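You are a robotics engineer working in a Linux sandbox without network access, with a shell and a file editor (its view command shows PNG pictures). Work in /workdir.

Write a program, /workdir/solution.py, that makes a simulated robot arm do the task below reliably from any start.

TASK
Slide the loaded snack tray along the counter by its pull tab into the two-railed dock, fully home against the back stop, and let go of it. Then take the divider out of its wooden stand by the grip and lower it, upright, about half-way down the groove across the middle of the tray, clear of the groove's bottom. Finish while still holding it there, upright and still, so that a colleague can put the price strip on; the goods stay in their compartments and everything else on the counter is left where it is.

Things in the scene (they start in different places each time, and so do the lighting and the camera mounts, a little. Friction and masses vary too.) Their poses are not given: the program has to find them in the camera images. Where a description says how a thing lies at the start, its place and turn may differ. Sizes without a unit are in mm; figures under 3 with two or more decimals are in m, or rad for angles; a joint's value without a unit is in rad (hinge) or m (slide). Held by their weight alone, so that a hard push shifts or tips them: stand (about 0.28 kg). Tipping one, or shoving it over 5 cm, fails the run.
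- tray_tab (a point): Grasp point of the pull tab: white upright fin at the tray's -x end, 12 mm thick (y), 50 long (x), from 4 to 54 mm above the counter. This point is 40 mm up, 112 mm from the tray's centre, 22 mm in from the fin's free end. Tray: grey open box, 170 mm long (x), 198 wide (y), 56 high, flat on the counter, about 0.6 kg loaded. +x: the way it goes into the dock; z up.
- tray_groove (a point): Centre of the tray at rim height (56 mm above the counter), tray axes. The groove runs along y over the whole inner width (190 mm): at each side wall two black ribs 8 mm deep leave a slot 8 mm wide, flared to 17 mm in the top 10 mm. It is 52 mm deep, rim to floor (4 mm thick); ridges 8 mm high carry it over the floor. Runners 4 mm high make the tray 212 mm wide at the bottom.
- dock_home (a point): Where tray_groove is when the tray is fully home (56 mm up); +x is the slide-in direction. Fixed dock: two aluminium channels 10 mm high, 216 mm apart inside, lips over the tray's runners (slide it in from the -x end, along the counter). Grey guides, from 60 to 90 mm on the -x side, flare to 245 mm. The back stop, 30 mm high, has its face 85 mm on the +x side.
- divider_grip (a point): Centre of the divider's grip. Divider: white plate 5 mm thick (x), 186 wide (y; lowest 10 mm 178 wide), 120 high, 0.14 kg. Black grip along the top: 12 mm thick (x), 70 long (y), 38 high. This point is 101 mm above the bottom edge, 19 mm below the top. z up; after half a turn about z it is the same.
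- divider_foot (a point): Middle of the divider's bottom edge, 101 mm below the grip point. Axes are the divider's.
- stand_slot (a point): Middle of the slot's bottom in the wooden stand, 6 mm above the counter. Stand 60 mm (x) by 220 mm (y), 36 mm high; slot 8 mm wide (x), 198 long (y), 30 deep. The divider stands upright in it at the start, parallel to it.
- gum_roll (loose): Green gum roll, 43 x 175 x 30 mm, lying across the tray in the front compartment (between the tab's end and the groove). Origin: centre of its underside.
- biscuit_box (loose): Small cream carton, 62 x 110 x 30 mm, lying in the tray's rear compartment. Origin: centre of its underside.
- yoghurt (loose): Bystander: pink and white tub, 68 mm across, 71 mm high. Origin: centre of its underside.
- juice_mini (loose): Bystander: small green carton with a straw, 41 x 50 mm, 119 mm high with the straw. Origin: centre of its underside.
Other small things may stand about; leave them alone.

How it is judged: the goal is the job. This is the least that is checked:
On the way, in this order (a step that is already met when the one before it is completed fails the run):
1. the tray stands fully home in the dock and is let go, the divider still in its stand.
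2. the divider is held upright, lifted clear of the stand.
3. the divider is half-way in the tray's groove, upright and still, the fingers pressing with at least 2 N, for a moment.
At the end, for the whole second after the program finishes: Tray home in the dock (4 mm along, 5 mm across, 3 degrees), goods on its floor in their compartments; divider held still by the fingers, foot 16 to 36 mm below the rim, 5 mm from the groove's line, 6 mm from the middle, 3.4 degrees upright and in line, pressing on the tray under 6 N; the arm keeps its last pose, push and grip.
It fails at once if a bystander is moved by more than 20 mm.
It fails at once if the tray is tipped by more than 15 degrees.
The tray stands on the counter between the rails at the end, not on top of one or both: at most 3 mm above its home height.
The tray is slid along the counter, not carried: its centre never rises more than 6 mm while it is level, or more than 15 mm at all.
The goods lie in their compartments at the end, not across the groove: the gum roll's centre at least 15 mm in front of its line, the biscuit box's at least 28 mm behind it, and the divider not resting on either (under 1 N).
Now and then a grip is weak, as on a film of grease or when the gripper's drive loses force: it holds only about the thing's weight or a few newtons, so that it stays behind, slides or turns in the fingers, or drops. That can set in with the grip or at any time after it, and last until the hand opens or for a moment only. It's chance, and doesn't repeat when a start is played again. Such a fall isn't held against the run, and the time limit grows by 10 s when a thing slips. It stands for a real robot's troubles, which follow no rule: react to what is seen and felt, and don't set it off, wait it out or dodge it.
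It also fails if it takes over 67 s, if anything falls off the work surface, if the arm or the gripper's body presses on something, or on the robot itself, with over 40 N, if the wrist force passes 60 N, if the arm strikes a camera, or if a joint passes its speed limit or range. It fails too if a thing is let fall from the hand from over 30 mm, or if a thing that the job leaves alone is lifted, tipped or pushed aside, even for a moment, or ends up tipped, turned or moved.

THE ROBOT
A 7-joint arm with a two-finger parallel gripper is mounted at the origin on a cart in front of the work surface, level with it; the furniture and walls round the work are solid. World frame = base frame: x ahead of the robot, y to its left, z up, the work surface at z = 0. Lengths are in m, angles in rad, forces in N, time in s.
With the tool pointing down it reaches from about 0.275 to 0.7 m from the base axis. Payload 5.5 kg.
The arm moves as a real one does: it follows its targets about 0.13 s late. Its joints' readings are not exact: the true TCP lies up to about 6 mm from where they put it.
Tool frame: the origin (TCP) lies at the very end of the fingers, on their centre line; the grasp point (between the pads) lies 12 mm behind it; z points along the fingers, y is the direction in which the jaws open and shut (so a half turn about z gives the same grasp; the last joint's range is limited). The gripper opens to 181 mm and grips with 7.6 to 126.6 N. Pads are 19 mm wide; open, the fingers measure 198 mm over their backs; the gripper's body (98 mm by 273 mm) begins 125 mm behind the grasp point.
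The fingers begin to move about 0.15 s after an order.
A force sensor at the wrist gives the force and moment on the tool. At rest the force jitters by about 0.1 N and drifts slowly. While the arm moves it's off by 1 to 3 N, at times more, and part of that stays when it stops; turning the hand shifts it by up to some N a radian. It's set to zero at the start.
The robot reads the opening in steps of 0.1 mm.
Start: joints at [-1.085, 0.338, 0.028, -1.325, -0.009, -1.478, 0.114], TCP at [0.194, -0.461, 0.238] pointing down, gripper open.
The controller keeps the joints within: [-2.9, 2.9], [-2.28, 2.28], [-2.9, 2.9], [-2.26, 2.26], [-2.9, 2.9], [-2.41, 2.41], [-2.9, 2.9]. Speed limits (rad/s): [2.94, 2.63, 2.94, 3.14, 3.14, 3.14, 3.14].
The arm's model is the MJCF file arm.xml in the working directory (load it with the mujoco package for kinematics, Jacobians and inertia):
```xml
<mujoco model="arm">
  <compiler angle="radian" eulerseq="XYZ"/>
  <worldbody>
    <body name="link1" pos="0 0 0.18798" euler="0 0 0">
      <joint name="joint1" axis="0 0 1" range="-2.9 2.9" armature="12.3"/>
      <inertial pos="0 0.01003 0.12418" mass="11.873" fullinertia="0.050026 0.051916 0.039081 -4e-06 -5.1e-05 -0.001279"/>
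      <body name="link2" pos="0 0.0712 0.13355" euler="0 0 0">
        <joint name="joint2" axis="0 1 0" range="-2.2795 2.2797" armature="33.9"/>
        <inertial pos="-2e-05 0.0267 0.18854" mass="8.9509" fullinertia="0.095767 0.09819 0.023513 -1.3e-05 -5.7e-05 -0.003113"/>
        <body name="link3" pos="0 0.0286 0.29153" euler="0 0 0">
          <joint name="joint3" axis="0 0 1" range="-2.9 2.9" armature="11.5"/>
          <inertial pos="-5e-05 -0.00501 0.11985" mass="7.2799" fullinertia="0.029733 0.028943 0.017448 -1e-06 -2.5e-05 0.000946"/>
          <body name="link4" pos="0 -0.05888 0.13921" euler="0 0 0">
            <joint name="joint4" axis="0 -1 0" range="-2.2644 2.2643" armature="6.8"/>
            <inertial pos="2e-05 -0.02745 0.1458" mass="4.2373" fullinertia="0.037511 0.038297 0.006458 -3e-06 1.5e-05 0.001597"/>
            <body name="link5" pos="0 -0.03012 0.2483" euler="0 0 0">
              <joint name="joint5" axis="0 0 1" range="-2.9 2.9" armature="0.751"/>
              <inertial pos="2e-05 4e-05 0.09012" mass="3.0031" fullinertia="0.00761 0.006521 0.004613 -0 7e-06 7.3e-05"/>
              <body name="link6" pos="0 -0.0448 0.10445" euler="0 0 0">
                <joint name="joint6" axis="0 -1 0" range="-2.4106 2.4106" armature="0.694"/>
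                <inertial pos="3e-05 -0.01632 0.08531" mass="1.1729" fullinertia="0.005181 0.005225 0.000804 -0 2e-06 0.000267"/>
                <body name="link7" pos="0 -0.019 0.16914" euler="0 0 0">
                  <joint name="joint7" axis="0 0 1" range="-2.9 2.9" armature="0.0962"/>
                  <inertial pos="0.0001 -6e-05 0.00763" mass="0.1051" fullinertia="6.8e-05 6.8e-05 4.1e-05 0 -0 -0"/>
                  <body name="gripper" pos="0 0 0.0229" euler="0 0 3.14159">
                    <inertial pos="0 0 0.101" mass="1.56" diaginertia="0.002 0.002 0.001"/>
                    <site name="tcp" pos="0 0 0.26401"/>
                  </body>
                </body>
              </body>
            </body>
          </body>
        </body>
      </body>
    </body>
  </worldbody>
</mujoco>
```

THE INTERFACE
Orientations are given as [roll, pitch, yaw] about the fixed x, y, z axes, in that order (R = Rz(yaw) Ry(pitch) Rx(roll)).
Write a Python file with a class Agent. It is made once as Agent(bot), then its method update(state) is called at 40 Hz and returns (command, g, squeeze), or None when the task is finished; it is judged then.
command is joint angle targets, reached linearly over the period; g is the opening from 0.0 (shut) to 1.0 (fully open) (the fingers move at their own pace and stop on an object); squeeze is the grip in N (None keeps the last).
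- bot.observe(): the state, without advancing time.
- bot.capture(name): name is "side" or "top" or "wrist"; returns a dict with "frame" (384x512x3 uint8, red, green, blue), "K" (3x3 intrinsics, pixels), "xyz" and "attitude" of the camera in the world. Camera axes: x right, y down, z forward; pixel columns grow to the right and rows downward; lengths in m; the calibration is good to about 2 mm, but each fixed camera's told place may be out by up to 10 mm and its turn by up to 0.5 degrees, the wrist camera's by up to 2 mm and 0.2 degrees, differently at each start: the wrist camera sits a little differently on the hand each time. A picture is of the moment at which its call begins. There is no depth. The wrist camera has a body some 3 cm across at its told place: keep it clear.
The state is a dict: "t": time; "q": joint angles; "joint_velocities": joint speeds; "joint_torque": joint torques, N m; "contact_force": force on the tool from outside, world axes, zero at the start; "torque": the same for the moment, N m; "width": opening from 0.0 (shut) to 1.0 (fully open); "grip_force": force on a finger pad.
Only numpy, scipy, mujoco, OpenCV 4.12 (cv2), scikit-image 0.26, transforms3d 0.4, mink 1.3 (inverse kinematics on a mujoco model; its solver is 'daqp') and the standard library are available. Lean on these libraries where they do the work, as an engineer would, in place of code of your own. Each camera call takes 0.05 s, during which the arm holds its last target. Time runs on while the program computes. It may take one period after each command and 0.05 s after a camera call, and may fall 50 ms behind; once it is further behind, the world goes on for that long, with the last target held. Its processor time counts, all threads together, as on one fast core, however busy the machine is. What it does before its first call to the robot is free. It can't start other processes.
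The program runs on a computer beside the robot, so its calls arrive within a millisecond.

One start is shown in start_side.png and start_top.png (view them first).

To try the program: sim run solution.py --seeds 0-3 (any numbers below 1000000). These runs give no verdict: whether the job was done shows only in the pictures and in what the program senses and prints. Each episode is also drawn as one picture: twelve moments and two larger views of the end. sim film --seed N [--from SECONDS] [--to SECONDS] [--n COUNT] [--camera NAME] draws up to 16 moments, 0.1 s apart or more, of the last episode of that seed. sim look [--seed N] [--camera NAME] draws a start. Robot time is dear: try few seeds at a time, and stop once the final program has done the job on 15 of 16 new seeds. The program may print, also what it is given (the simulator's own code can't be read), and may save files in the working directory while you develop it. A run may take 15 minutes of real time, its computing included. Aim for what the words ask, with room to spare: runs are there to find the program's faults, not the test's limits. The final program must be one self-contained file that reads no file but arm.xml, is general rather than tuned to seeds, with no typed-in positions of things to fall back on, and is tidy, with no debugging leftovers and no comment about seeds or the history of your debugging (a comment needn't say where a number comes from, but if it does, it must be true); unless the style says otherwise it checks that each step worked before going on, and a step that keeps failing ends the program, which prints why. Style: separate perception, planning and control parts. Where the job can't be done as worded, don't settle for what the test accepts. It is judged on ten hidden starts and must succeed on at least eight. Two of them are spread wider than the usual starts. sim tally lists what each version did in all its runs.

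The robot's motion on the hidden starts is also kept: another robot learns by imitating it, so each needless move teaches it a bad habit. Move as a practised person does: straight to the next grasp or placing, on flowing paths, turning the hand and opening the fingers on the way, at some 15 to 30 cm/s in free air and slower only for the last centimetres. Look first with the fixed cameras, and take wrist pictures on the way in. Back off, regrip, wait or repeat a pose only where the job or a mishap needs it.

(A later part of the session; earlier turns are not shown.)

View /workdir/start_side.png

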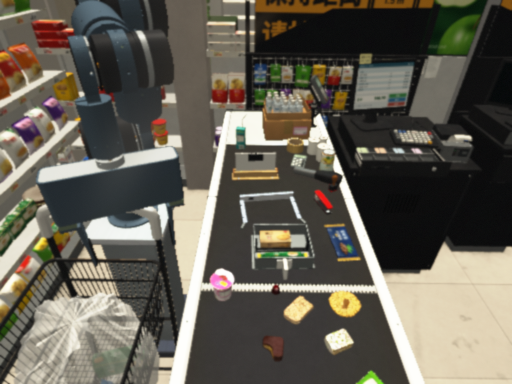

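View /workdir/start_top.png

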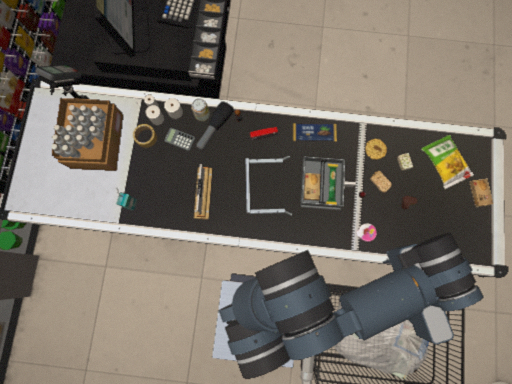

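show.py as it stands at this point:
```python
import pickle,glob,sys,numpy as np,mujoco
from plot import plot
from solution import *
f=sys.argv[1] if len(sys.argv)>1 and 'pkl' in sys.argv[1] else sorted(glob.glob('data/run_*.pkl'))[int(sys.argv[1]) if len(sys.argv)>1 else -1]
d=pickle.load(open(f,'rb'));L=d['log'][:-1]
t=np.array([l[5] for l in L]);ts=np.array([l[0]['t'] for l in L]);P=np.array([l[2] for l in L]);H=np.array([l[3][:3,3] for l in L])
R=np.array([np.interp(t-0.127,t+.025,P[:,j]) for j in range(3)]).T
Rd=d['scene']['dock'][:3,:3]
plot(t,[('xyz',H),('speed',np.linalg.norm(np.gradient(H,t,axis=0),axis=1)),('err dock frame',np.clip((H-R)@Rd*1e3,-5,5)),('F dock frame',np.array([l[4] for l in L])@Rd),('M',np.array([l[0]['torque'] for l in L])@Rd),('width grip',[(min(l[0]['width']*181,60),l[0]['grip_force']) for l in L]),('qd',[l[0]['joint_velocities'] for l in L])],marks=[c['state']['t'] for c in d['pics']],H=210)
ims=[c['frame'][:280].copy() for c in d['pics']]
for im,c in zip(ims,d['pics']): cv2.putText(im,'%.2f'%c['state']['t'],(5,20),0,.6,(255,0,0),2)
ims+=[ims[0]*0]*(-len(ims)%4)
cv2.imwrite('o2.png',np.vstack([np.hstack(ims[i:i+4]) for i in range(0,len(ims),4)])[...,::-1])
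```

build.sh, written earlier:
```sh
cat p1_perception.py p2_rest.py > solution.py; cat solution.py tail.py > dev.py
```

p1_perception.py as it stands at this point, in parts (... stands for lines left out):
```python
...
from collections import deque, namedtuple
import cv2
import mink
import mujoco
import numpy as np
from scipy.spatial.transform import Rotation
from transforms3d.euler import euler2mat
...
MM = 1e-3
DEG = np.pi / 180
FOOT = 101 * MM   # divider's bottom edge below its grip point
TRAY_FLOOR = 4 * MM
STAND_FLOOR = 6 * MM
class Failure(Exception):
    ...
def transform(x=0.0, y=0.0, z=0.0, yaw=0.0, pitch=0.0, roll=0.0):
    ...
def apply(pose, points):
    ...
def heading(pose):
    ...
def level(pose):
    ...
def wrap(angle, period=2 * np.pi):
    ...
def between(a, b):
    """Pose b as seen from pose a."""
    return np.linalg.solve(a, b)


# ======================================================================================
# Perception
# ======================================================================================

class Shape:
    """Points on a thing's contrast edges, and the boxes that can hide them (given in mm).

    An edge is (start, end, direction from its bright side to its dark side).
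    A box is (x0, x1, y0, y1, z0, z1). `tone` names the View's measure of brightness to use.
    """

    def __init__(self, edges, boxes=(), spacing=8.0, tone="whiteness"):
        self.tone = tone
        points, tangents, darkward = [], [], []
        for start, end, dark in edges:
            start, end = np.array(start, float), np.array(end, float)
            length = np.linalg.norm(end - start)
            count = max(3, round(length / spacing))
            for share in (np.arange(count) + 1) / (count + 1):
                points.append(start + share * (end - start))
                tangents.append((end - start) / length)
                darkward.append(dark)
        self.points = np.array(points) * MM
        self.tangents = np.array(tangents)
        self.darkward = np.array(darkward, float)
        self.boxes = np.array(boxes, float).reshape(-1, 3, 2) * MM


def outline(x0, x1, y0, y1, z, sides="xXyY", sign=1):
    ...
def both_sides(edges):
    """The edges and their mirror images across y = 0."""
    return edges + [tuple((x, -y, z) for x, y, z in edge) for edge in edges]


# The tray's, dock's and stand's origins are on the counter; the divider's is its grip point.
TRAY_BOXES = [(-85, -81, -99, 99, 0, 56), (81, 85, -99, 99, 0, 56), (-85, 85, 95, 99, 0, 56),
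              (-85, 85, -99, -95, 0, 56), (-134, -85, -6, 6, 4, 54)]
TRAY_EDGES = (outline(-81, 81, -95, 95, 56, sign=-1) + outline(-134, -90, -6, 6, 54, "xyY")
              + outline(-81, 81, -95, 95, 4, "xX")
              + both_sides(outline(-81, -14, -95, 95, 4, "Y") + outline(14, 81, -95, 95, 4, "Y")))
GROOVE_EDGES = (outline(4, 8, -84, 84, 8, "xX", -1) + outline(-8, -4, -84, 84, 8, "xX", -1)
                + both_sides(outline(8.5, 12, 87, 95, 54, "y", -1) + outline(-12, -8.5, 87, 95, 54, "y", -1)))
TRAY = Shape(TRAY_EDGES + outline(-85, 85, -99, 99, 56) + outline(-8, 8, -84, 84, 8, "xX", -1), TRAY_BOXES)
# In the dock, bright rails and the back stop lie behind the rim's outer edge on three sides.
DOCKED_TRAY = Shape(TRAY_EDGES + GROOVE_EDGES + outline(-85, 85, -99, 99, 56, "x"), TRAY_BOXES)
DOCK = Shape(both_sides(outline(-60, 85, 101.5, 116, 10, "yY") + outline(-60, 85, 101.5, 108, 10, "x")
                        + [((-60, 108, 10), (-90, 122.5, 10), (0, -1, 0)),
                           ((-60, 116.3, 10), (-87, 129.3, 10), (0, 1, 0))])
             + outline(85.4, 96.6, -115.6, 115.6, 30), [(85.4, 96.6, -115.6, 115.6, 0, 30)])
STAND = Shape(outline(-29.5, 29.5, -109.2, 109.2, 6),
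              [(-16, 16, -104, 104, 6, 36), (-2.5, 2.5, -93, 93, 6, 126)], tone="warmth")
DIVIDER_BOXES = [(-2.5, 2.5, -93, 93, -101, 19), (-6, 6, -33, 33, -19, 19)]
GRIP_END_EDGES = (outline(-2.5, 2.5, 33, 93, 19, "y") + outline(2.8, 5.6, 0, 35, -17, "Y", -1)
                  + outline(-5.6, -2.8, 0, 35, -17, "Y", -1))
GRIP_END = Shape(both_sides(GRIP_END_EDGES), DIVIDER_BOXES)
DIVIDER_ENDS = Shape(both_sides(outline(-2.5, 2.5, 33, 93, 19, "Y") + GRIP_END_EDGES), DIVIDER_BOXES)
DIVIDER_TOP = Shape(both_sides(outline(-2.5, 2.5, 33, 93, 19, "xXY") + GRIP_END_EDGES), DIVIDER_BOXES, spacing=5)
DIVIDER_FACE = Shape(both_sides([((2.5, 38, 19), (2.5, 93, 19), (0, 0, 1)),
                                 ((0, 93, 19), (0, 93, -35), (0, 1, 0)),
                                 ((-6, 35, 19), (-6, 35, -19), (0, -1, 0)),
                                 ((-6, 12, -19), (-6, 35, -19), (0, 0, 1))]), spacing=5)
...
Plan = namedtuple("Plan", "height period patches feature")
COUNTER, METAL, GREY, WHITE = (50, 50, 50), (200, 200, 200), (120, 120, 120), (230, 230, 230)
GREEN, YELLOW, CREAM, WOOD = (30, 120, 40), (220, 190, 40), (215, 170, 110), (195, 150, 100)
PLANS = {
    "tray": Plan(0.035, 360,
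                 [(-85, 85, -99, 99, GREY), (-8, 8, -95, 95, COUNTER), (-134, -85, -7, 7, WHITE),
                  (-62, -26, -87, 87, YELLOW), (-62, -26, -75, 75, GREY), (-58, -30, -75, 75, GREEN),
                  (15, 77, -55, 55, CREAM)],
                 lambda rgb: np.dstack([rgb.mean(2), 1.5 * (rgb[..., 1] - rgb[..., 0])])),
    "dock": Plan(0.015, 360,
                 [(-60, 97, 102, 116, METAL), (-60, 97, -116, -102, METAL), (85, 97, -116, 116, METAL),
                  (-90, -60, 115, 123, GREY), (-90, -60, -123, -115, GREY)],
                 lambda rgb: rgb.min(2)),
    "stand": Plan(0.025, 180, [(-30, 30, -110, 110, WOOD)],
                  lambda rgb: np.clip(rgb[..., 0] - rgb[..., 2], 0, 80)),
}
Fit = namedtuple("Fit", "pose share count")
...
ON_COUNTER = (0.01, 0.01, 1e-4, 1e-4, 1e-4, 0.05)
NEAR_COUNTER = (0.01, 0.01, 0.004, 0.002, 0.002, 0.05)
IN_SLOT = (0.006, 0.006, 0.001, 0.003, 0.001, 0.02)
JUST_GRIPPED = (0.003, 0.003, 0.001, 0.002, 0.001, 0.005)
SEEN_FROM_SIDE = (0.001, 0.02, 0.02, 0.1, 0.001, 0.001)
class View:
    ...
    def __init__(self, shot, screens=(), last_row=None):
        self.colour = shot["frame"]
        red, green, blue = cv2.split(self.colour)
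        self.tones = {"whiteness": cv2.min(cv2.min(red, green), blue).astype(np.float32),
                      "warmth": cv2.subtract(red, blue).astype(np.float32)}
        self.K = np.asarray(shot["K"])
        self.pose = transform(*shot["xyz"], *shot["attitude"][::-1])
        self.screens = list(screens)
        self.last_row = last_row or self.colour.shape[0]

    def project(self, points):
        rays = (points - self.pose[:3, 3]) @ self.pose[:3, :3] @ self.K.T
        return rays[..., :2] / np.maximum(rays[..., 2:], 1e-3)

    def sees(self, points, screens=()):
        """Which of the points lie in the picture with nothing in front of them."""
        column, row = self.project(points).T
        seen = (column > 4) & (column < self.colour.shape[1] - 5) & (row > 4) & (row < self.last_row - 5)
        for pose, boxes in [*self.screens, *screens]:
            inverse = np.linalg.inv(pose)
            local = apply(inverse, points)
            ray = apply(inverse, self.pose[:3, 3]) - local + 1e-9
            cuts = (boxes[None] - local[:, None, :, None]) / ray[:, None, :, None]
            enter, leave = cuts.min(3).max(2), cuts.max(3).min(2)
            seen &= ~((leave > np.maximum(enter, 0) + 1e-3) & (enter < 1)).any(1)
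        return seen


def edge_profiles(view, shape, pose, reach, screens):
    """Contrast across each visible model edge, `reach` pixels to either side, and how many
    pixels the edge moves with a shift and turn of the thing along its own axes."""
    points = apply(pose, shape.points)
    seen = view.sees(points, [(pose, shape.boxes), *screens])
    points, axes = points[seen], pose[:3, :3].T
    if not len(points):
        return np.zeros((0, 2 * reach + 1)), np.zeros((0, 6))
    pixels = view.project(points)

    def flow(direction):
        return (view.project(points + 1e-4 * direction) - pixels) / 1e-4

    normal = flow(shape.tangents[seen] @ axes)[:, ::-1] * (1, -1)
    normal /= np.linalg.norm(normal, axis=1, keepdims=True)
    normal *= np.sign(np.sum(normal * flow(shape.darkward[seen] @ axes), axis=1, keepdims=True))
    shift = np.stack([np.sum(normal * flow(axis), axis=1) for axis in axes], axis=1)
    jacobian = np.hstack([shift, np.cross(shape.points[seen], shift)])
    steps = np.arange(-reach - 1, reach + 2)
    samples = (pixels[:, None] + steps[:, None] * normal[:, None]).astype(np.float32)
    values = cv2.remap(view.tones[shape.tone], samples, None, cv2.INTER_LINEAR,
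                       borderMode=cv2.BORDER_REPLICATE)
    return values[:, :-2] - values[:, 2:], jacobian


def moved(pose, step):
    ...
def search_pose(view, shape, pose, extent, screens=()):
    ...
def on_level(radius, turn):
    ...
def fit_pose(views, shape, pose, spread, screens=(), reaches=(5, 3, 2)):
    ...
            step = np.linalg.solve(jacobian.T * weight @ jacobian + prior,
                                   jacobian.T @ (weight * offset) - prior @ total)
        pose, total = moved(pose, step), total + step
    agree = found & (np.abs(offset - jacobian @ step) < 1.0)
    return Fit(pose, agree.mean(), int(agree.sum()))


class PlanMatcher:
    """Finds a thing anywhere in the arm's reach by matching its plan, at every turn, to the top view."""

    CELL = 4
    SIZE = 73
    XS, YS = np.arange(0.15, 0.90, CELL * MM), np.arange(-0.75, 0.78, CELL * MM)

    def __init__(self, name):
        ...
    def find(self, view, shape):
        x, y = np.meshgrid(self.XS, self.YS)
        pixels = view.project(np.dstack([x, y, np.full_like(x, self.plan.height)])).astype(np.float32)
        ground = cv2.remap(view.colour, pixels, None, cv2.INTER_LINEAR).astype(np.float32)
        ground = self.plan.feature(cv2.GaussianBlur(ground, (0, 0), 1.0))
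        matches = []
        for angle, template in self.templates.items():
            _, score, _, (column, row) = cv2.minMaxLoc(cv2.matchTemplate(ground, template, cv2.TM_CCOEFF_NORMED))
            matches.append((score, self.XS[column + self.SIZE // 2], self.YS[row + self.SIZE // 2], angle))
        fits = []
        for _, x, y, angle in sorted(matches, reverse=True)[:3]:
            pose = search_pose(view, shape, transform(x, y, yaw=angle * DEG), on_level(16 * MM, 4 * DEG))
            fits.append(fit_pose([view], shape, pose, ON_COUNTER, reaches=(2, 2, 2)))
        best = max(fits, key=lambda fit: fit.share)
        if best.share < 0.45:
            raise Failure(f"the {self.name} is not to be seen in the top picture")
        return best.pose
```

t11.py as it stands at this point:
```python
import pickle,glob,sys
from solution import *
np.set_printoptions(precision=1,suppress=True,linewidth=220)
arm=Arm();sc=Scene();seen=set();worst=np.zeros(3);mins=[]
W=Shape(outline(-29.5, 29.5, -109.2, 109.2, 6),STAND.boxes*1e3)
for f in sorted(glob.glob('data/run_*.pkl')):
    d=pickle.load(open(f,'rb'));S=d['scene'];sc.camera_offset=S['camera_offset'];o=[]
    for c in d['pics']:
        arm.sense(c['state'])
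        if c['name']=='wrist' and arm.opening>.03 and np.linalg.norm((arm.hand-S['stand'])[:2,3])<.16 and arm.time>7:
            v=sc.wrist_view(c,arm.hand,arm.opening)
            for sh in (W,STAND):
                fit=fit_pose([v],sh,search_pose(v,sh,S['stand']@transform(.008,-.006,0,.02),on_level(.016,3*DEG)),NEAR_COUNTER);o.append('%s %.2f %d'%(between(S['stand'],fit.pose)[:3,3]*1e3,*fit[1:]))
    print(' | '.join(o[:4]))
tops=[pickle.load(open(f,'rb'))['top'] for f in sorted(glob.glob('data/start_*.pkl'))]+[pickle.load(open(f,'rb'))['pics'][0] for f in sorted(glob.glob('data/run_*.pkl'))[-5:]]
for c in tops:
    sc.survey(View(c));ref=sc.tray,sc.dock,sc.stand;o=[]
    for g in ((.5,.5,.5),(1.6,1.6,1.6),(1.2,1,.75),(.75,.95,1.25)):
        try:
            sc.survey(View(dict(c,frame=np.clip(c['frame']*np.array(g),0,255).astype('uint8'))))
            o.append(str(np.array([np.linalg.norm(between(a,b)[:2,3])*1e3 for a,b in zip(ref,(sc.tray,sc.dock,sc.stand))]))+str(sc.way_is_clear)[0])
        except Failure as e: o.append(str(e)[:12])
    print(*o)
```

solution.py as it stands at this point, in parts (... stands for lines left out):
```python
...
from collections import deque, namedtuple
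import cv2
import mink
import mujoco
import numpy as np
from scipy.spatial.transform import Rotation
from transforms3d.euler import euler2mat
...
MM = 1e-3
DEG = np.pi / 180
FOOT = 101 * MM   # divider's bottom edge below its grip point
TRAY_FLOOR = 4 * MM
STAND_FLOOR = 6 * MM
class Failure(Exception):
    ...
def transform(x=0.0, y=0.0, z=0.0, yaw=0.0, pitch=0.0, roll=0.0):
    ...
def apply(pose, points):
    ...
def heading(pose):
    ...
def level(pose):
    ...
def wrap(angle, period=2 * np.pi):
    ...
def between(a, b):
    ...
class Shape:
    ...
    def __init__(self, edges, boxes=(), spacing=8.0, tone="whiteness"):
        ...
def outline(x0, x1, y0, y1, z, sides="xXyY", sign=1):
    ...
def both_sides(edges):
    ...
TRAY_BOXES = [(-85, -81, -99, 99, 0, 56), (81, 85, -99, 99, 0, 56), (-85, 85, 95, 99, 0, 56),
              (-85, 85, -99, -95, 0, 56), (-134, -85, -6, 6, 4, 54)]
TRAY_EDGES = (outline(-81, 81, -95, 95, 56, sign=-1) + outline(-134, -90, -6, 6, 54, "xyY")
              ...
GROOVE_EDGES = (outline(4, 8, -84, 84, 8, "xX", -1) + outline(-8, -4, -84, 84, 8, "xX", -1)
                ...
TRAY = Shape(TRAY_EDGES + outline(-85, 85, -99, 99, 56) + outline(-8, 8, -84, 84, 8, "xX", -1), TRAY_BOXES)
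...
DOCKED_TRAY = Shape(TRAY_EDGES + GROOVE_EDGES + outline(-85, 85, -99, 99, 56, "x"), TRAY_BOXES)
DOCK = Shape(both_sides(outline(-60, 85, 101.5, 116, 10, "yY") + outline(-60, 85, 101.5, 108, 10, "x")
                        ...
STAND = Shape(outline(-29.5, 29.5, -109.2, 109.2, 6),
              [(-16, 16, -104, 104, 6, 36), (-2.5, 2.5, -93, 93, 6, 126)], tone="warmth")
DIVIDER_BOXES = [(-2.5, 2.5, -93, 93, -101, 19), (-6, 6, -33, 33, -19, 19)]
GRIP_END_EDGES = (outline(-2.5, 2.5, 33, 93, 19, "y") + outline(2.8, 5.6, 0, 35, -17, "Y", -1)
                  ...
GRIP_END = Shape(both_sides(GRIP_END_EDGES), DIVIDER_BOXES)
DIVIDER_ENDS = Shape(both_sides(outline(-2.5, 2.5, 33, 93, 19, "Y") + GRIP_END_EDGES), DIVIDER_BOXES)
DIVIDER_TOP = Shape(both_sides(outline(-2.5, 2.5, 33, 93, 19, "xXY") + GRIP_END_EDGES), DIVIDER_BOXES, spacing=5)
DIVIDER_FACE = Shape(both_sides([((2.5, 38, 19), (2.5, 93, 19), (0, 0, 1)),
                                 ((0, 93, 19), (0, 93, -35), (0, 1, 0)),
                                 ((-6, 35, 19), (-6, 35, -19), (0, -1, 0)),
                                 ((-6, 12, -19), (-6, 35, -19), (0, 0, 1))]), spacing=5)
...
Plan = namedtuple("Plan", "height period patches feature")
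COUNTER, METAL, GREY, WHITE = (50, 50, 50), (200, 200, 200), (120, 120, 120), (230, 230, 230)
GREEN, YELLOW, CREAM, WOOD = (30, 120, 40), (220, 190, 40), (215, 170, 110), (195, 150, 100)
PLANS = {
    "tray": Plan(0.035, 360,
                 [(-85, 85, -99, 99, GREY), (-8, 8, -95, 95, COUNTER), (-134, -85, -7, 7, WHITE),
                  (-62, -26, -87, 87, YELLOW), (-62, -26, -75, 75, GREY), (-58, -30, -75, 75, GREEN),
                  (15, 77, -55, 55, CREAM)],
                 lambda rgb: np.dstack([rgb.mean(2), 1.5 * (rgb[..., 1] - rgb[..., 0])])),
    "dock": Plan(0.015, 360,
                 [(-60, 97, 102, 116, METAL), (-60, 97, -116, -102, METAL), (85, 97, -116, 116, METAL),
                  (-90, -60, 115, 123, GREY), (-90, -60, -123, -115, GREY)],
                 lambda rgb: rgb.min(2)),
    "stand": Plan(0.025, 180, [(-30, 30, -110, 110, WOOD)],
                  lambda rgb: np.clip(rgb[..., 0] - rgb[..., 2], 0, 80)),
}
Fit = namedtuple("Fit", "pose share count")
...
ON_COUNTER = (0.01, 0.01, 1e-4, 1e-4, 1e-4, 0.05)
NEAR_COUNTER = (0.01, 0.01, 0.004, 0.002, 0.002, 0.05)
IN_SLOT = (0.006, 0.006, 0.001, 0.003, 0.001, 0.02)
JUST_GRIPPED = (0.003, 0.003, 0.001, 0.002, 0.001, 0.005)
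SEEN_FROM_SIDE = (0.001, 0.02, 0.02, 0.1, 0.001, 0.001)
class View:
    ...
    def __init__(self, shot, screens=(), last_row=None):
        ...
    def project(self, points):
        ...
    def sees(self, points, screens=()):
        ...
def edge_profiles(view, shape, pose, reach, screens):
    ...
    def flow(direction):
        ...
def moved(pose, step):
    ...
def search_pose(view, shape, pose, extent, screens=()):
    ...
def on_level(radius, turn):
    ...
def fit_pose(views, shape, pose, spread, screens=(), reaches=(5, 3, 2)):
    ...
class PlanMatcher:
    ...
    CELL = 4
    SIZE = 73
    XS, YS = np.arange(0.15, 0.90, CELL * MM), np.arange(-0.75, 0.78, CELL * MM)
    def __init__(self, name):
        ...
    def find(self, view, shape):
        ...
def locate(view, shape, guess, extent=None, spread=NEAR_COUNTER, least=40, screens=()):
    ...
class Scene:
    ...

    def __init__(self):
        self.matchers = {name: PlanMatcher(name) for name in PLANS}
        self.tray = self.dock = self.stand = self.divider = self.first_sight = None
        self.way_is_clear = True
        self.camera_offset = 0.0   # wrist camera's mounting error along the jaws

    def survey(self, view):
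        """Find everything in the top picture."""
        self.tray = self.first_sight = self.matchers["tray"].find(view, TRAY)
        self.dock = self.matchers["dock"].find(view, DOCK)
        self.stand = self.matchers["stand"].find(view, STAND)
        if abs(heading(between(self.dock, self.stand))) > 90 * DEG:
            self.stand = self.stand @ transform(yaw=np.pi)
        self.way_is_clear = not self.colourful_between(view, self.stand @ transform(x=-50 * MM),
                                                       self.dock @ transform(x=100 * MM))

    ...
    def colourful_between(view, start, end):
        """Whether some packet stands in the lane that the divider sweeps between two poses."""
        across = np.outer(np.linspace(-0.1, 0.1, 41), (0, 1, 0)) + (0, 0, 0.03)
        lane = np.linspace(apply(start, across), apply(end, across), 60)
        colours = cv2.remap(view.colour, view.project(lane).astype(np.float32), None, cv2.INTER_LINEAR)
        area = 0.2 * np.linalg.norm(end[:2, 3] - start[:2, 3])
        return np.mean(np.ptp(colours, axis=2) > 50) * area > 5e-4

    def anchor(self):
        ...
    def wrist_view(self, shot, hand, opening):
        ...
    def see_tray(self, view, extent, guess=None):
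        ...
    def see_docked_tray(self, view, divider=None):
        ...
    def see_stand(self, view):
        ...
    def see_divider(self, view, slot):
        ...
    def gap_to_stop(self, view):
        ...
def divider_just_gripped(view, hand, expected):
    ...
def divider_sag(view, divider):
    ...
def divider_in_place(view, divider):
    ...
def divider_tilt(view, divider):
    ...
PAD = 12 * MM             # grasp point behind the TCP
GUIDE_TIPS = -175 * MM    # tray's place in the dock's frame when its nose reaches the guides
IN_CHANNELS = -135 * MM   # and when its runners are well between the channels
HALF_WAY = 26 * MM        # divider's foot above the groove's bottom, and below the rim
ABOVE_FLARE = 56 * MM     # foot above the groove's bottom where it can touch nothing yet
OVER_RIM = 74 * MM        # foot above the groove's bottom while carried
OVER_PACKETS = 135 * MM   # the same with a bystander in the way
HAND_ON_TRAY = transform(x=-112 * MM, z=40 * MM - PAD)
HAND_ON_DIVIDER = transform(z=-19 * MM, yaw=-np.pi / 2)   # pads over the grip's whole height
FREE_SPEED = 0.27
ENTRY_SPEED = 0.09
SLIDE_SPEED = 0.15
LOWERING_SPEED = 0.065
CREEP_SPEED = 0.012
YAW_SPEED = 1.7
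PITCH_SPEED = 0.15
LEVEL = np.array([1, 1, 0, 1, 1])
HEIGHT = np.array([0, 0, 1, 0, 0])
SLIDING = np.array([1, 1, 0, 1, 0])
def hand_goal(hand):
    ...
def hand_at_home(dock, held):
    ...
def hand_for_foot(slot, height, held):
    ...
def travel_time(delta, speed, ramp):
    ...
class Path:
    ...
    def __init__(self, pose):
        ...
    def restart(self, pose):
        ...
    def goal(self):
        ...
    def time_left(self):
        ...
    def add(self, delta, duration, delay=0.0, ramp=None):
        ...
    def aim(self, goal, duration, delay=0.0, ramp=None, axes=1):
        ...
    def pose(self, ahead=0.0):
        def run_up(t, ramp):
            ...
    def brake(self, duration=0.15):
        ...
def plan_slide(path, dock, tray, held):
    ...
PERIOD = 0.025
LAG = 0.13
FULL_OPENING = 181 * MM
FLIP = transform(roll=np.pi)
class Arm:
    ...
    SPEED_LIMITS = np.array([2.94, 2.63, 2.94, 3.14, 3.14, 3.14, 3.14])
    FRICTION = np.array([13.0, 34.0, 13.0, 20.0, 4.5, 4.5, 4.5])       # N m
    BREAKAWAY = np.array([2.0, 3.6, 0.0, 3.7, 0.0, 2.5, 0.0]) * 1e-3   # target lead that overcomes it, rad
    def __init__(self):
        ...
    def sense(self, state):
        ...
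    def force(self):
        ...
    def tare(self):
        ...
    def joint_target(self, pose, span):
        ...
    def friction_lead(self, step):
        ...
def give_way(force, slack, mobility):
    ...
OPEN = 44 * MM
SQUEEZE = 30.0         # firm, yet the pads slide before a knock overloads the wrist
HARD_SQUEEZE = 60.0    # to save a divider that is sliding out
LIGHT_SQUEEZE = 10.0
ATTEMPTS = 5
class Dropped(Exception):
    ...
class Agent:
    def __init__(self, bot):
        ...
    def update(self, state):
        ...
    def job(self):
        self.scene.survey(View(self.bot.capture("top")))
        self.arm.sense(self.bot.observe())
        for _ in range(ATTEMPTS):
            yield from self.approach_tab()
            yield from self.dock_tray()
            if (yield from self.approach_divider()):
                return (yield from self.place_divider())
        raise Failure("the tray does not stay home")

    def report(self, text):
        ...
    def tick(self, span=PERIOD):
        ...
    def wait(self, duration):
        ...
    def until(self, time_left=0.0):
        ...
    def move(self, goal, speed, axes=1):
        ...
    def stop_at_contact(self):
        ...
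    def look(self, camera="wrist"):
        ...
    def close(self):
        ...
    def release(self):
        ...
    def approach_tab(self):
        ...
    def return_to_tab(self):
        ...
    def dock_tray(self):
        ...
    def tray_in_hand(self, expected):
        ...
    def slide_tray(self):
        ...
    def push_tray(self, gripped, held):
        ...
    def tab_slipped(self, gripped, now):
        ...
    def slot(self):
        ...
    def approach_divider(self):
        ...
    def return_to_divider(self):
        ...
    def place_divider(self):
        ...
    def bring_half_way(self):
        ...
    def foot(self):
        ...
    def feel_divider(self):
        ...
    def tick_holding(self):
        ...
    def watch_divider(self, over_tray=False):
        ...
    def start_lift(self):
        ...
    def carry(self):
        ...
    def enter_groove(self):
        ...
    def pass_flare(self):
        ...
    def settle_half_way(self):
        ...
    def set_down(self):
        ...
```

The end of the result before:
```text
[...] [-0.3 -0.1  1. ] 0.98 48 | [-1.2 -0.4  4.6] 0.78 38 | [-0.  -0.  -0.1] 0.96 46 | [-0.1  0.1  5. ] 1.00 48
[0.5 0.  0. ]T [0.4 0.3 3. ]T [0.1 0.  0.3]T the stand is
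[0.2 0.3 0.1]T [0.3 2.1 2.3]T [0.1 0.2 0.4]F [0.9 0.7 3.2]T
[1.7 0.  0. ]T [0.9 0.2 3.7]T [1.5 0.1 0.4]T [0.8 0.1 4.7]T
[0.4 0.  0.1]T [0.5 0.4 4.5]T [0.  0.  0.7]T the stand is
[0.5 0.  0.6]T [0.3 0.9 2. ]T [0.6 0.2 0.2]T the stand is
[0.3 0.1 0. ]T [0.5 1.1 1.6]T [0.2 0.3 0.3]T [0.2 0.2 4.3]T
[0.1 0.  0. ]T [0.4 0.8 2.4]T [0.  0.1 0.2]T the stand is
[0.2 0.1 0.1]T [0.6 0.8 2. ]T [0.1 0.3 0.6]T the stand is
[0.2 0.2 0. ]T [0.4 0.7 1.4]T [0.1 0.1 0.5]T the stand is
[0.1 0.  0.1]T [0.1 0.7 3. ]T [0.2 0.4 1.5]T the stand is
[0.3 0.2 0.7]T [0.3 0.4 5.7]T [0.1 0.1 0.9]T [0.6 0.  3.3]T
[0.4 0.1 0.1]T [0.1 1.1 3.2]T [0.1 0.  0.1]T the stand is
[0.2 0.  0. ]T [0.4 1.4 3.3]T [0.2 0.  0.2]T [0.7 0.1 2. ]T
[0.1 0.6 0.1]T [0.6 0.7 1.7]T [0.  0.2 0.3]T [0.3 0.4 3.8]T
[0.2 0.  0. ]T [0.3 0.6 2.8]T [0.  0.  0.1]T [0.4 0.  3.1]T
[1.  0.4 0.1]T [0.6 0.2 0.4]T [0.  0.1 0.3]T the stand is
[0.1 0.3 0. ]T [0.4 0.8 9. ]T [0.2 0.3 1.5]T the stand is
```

```bash
cd /workdir; python - <<'E'
s=open('p1_perception.py').read()
def rep(a,b):
    global s
    assert s.count(a)==1,(s.count(a),a)
    s=s.replace(a,b)
rep(''' `tone` names the View's measure of brightness to use.''','')
rep(''', tone="whiteness"):
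        self.tone = tone
''','''):
''')
rep(', tone="warmth")',')')
rep('''        self.tones = {"whiteness": cv2.min(cv2.min(red, green), blue).astype(np.float32),
                      "warmth": cv2.subtract(red, blue).astype(np.float32)}
''','''        self.whiteness = cv2.min(cv2.min(red, green), blue).astype(np.float32)
''')
rep("cv2.remap(view.tones[shape.tone], samples, None, cv2.INTER_LINEAR,\n                       borderMode","cv2.remap(view.whiteness, samples, None, cv2.INTER_LINEAR, borderMode")
rep('''    def sees(self''','''    def colours_at(self, points):
        """Colours at a two-dimensional array of world points."""
        return cv2.remap(self.colour, self.project(points).astype(np.float32), None, cv2.INTER_LINEAR)

    def sees(self''')
rep('''        pixels = view.project(np.dstack([x, y, np.full_like(x, self.plan.height)])).astype(np.float32)
        ground = cv2.remap(view.colour, pixels, None, cv2.INTER_LINEAR).astype(np.float32)
''','''        ground = view.colours_at(np.dstack([x, y, np.full_like(x, self.plan.height)])).astype(np.float32)
''')
rep('''class PlanMatcher:''','''def white_balanced(shot):
    """The picture with the light's tint taken out, judged by the dark counter in front of the arm."""
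    x, y = np.meshgrid(np.linspace(0.35, 0.7, 30), np.linspace(-0.5, 0.5, 80))
    grey = np.median(View(shot).colours_at(np.dstack([x, y, 0 * x])), axis=(0, 1)) + 1.0
    return {**shot, "frame": np.clip(shot["frame"] * (grey.mean() / grey), 0, 255).astype(np.uint8)}


class PlanMatcher:''')
open('p1_perception.py','w').write(s)
s=open('p2_rest.py').read()
rep('''        colours = cv2.remap(view.colour, view.project(lane).astype(np.float32), None, cv2.INTER_LINEAR)
''','')
rep("np.ptp(colours, axis=2)","np.ptp(view.colours_at(lane), axis=2)")
rep('''    def survey(self, view):
        """Find everything in the top picture."""
''','''    def survey(self, shot):
        """Find everything in the top picture."""
        view = View(white_balanced(shot))
''')
rep('self.scene.survey(View(self.bot.capture("top")))','self.scene.survey(self.bot.capture("top"))')
open('p2_rest.py','w').write(s)
E
sh build.sh; python - <<'E'
s=open('t11.py').read()
a=s.index("W=Shape");b=s.index("tops=")
s=(s[:a]+s[b:]).replace("sc.survey(View(c))","sc.survey(c)").replace("sc.survey(View(dict(c,frame=np.clip(c['frame']*np.array(g),0,255).astype('uint8'))))","sc.survey(dict(c,frame=np.clip(c['frame']*np.array(g),0,255).astype('uint8')))").replace("print(*o)","print(sc.way_is_clear,*o)")
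exec(s)
q0=np.array([-1.085, 0.338, 0.028, -1.325, -0.009, -1.478, 0.114])
for tab,stand in [((.64,-.36,120),(.52,.50,-30)),((.42,-.42,60),(.45,.56,30)),((.66,-.25,115),(.60,.42,0)),((.40,-.10,120),(.40,.30,-40))]:
    a=Arm();st=dict(t=0,q=q0,width=1,grip_force=0,contact_force=np.zeros(3),joint_torque=np.zeros(7));a.sense(st);P=Path(hand_goal(a.hand));out=[]
    g1=hand_goal(transform(tab[0],tab[1],.028,tab[2]*DEG));g2=hand_goal(transform(stand[0],stand[1],.088,stand[2]*DEG))
    def run():
        worst=np.zeros(3)
        while P.time_left>-.1:
            P.clock+=PERIOD;b=a.planned.q;a.joint_target(P.pose(),PERIOD);H=a.planned.get_transform_frame_to_world('tcp','site').as_matrix()@FLIP
            worst=np.maximum(worst,[np.linalg.norm(H[:3,3]-P.pose()[:3])*1e3,np.arccos(min(1,H[2,2]))/DEG,(abs(a.planned.q-b)/PERIOD/a.SPEED_LIMITS).max()*100])
        out.append(str(worst)+' q3 %.2f q4 %.2f q7 %.2f'%tuple(a.planned.q[[2,3,6]]))
    sw=travel_time((g1-P.goal)*LEVEL,.25,.6);P.aim(g1,sw,ramp=.6,axes=LEVEL);P.aim(g1+.08*HEIGHT,1.5,sw-1.4,.5);P.aim(g1,1,sw-.4);run()
    P.aim(hand_goal(transform(.55,0,.028,1.57)),2);run()
    sw=travel_time((g2-P.goal)*LEVEL,.27,.6);P.aim(g2+.07*HEIGHT,1,axes=HEIGHT);P.aim(g2,sw,.25,.6,LEVEL);P.aim(g2,.95,sw-.15);run()
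    P.add(.03*HEIGHT,.7,ramp=.3);P.add(.042*HEIGHT,.6,.4,.3);g=hand_goal(transform(.55,.1,.16));P.aim(g,travel_time((g-P.goal)*LEVEL,.27,.5),.65,.5,LEVEL);run()
    print('r %.3f %.3f'%(np.hypot(*tab[:2]),np.hypot(*stand[:2])),out[0],out[2],out[3])
E
```

```text
True [0.2 0.1 0.1]T [0.2 0.8 0.6]T [0.  0.1 0.5]T [0.  0.1 0.4]T
True [0.1 0.8 0. ]T [0.3 2.1 0.6]T [0.2 1.1 0.1]T [0.  1.2 0. ]T
True [0.6 0.  0.3]T [0.4 0.8 0.3]T [0.6 0.1 0.2]T [0.2 0.  0.3]T
True [0.2 0.1 0.1]T [0.5 1.1 0.2]T [0.1 0.1 0.1]T [0.  0.1 0. ]T
True [0.5 0.1 0.1]T [0.1 1.3 0. ]T [0.4 0.1 0.1]T [0.5 0.1 0.1]T
True [0.1 0.2 0. ]T [0.3 0.8 0.1]T [0.2 0.1 0. ]T [0.1 0.4 0.1]T
True [0.2 0.1 0.1]T [1.3 0.7 0.1]T [0.3 0.  0. ]T [0.1 0.  0. ]T
True [0.2 0.4 0. ]T [0.4 0.7 0.3]T [0.2 0.4 0. ]T [0.1 0.4 0. ]T
True [0.1 0.6 0.8]T [0.8 0.8 1.4]T [0.1 0.5 0.7]T [0.1 0.5 1. ]T
True [0.3 0.1 0.1]T [0.1 0.5 0.4]T [0.3 1.2 0.1]T [0.3 1.1 0.1]T
True [0.1 0.1 0.5]T [0.4 1.4 0.4]T [0.2 0.  0.4]T [0.2 0.2 0. ]T
True [0.1 0.  0.1]T [0.1 1.5 0.1]T [0. 0. 0.]T [0.  0.  0.1]T
True [0.2 0.  0. ]T [0.1 1.1 0.1]T [0.2 0.  0.1]T [0.1 0.  0. ]T
True [0.1 0.5 0.1]T [0.4 2.1 0. ]T [0.3 0.4 0. ]T [0.2 0.  0. ]T
True [0.1 0.  0.3]T [0.2 0.2 0.3]T [0.1 0.1 0.3]T [0.1 0.  0.2]T
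True [0.  0.1 0.1]T [0.4 1.2 0.1]T [0.1 0.  0.2]T [0.  0.  0.5]T
True [0.1 0.1 0. ]T [0.5 1.  0.5]T [0.2 0.1 0.3]T [0.1 0.  0.3]T
r 0.734 0.721 [ 0.1  0.  47. ] q3 0.03 q4 -0.60 q7 -2.53 [ 0.2  0.  51.3] q3 0.03 q4 -0.57 q7 1.37 [ 0.1  0.  40.7] q3 0.03 q4 -1.29 q7 0.29
r 0.594 0.718 [ 0.1  0.  45.9] q3 0.03 q4 -1.36 q7 -1.73 [ 0.1  0.  36.6] q3 0.03 q4 -0.60 q7 0.45 [ 0.1  0.  38.3] q3 0.03 q4 -1.29 q7 0.29
r 0.706 0.732 [ 0.1  0.  40.9] q3 0.03 q4 -0.81 q7 -2.28 [ 1.9  0.5 50.3] q3 0.03 q4 -0.46 q7 0.69 [ 1.9  0.5 56.5] q3 0.03 q4 -1.29 q7 0.29
r 0.412 0.500 [ 0.1  0.  40.7] q3 0.03 q4 -1.97 q7 -2.20 [ 0.2  0.  70.5] q3 0.03 q4 -1.62 q7 1.46 [ 0.1  0.  41.1] q3 0.03 q4 -1.29 q7 0.29
```

```bash
cd /workdir; cat > inj1.py <<'E'

_B = Agent
class Agent(_B):
    def __init__(s, bot):
        super().__init__(bot); sc = s.scene; anchor, gap = sc.anchor, sc.gap_to_stop; s.n = 0
        def a():
            first = sc.first_sight is not None; anchor()
            if first: sc.dock = sc.dock @ transform(y=0.006); sc.way_is_clear = False
        def g(v):
            s.n += 1; r = gap(v); print('gap', r); return 0.006 if s.n == 1 else r
        sc.anchor, sc.gap_to_stop = a, g
E
cat > inj2.py <<'E'

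_B = Agent
class Agent(_B):
    stage = 0; until_t = 0
    def update(s, st):
        if s.held is not None and st['t'] < s.until_t + 0.35: st = dict(st, grip_force=max(st['grip_force'], s.squeeze))
        if s.held is not None and s.opening == 0 and st['t'] > s.until_t + 1:
            f = s.foot()
            if s.stage == 0 and s.path.time_left > 0.5 and not s.in_groove: s.stage, s.until_t = 1, st['t'] + 0.9; print('inject stand', st['t'])
            elif s.stage == 1 and s.in_groove and abs(f[0]) < .004 and f[2] < .05: s.stage, s.until_t = 2, st['t'] + 0.2; print('inject groove', st['t'])
        r = super().update(st)
        if r is not None and st['t'] < s.until_t and r[1] == 0: r = (r[0], 0.0135 / 0.181, r[2])
        return r
E
cat dev.py inj1.py > dev1.py; cat dev.py inj2.py > dev2.py; sim run dev1.py --seeds 17; sim run dev2.py --seeds 18
```

```text
seed 17: ran (22.32 s, 0.34 s of it while the program computed)
  peaks (forces smoothed over 0.04 s; joint_speed as a share of its limit): {'wrist_N': 26.97, 'joint_speed': 0.75}
  printed:
      4.9 s: the tray has caught on the dock; easing it off
      8.6 s: the tray is home and let go
    gap -0.0007676761128089166
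     10.0 s: the tray stands 6 mm from the back stop
     14.3 s: the tray is home and let go
    gap -0.0009395654036625645
     21.0 s: the foot is [-0.4 -0.5  0.1] mm from its mark, under 0.5 N
     21.0 s: holding the divider half-way down the groove
    data/run_1799219599332263179.pkl
seed 17 drawn, picture: /workdir/pics/film_34_17.png
1 run
seed 18: ran (20.7 s, 0.35 s of it while the program computed)
  peaks (forces smoothed over 0.04 s; joint_speed as a share of its limit): {'wrist_N': 52.2, 'joint_speed': 0.61}
  printed:
      6.8 s: the tray is home and let go
    inject stand 9.675
     10.1 s: the divider has slid 9 mm in the fingers
     10.1 s: setting the divider down to grip it anew
    inject groove 13.725
     15.6 s: the divider has slid 24 mm in the fingers
     15.6 s: the foot is [ -1.3   3.  -22.2] mm from its mark, under 1.8 N
     15.6 s: setting the divider down to grip it anew
     19.4 s: the foot is [0.3 0.  0.3] mm from its mark, under 1.7 N
     19.4 s: holding the divider half-way down the groove
    data/run_1799219625995524361.pkl
seed 18 drawn, picture: /workdir/pics/film_35_18.png
1 run
```

```bash
cd /workdir; python show.py -2; cp o.png o3.png; python show.py -1
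```

View /workdir/o.png

View /workdir/o3.png

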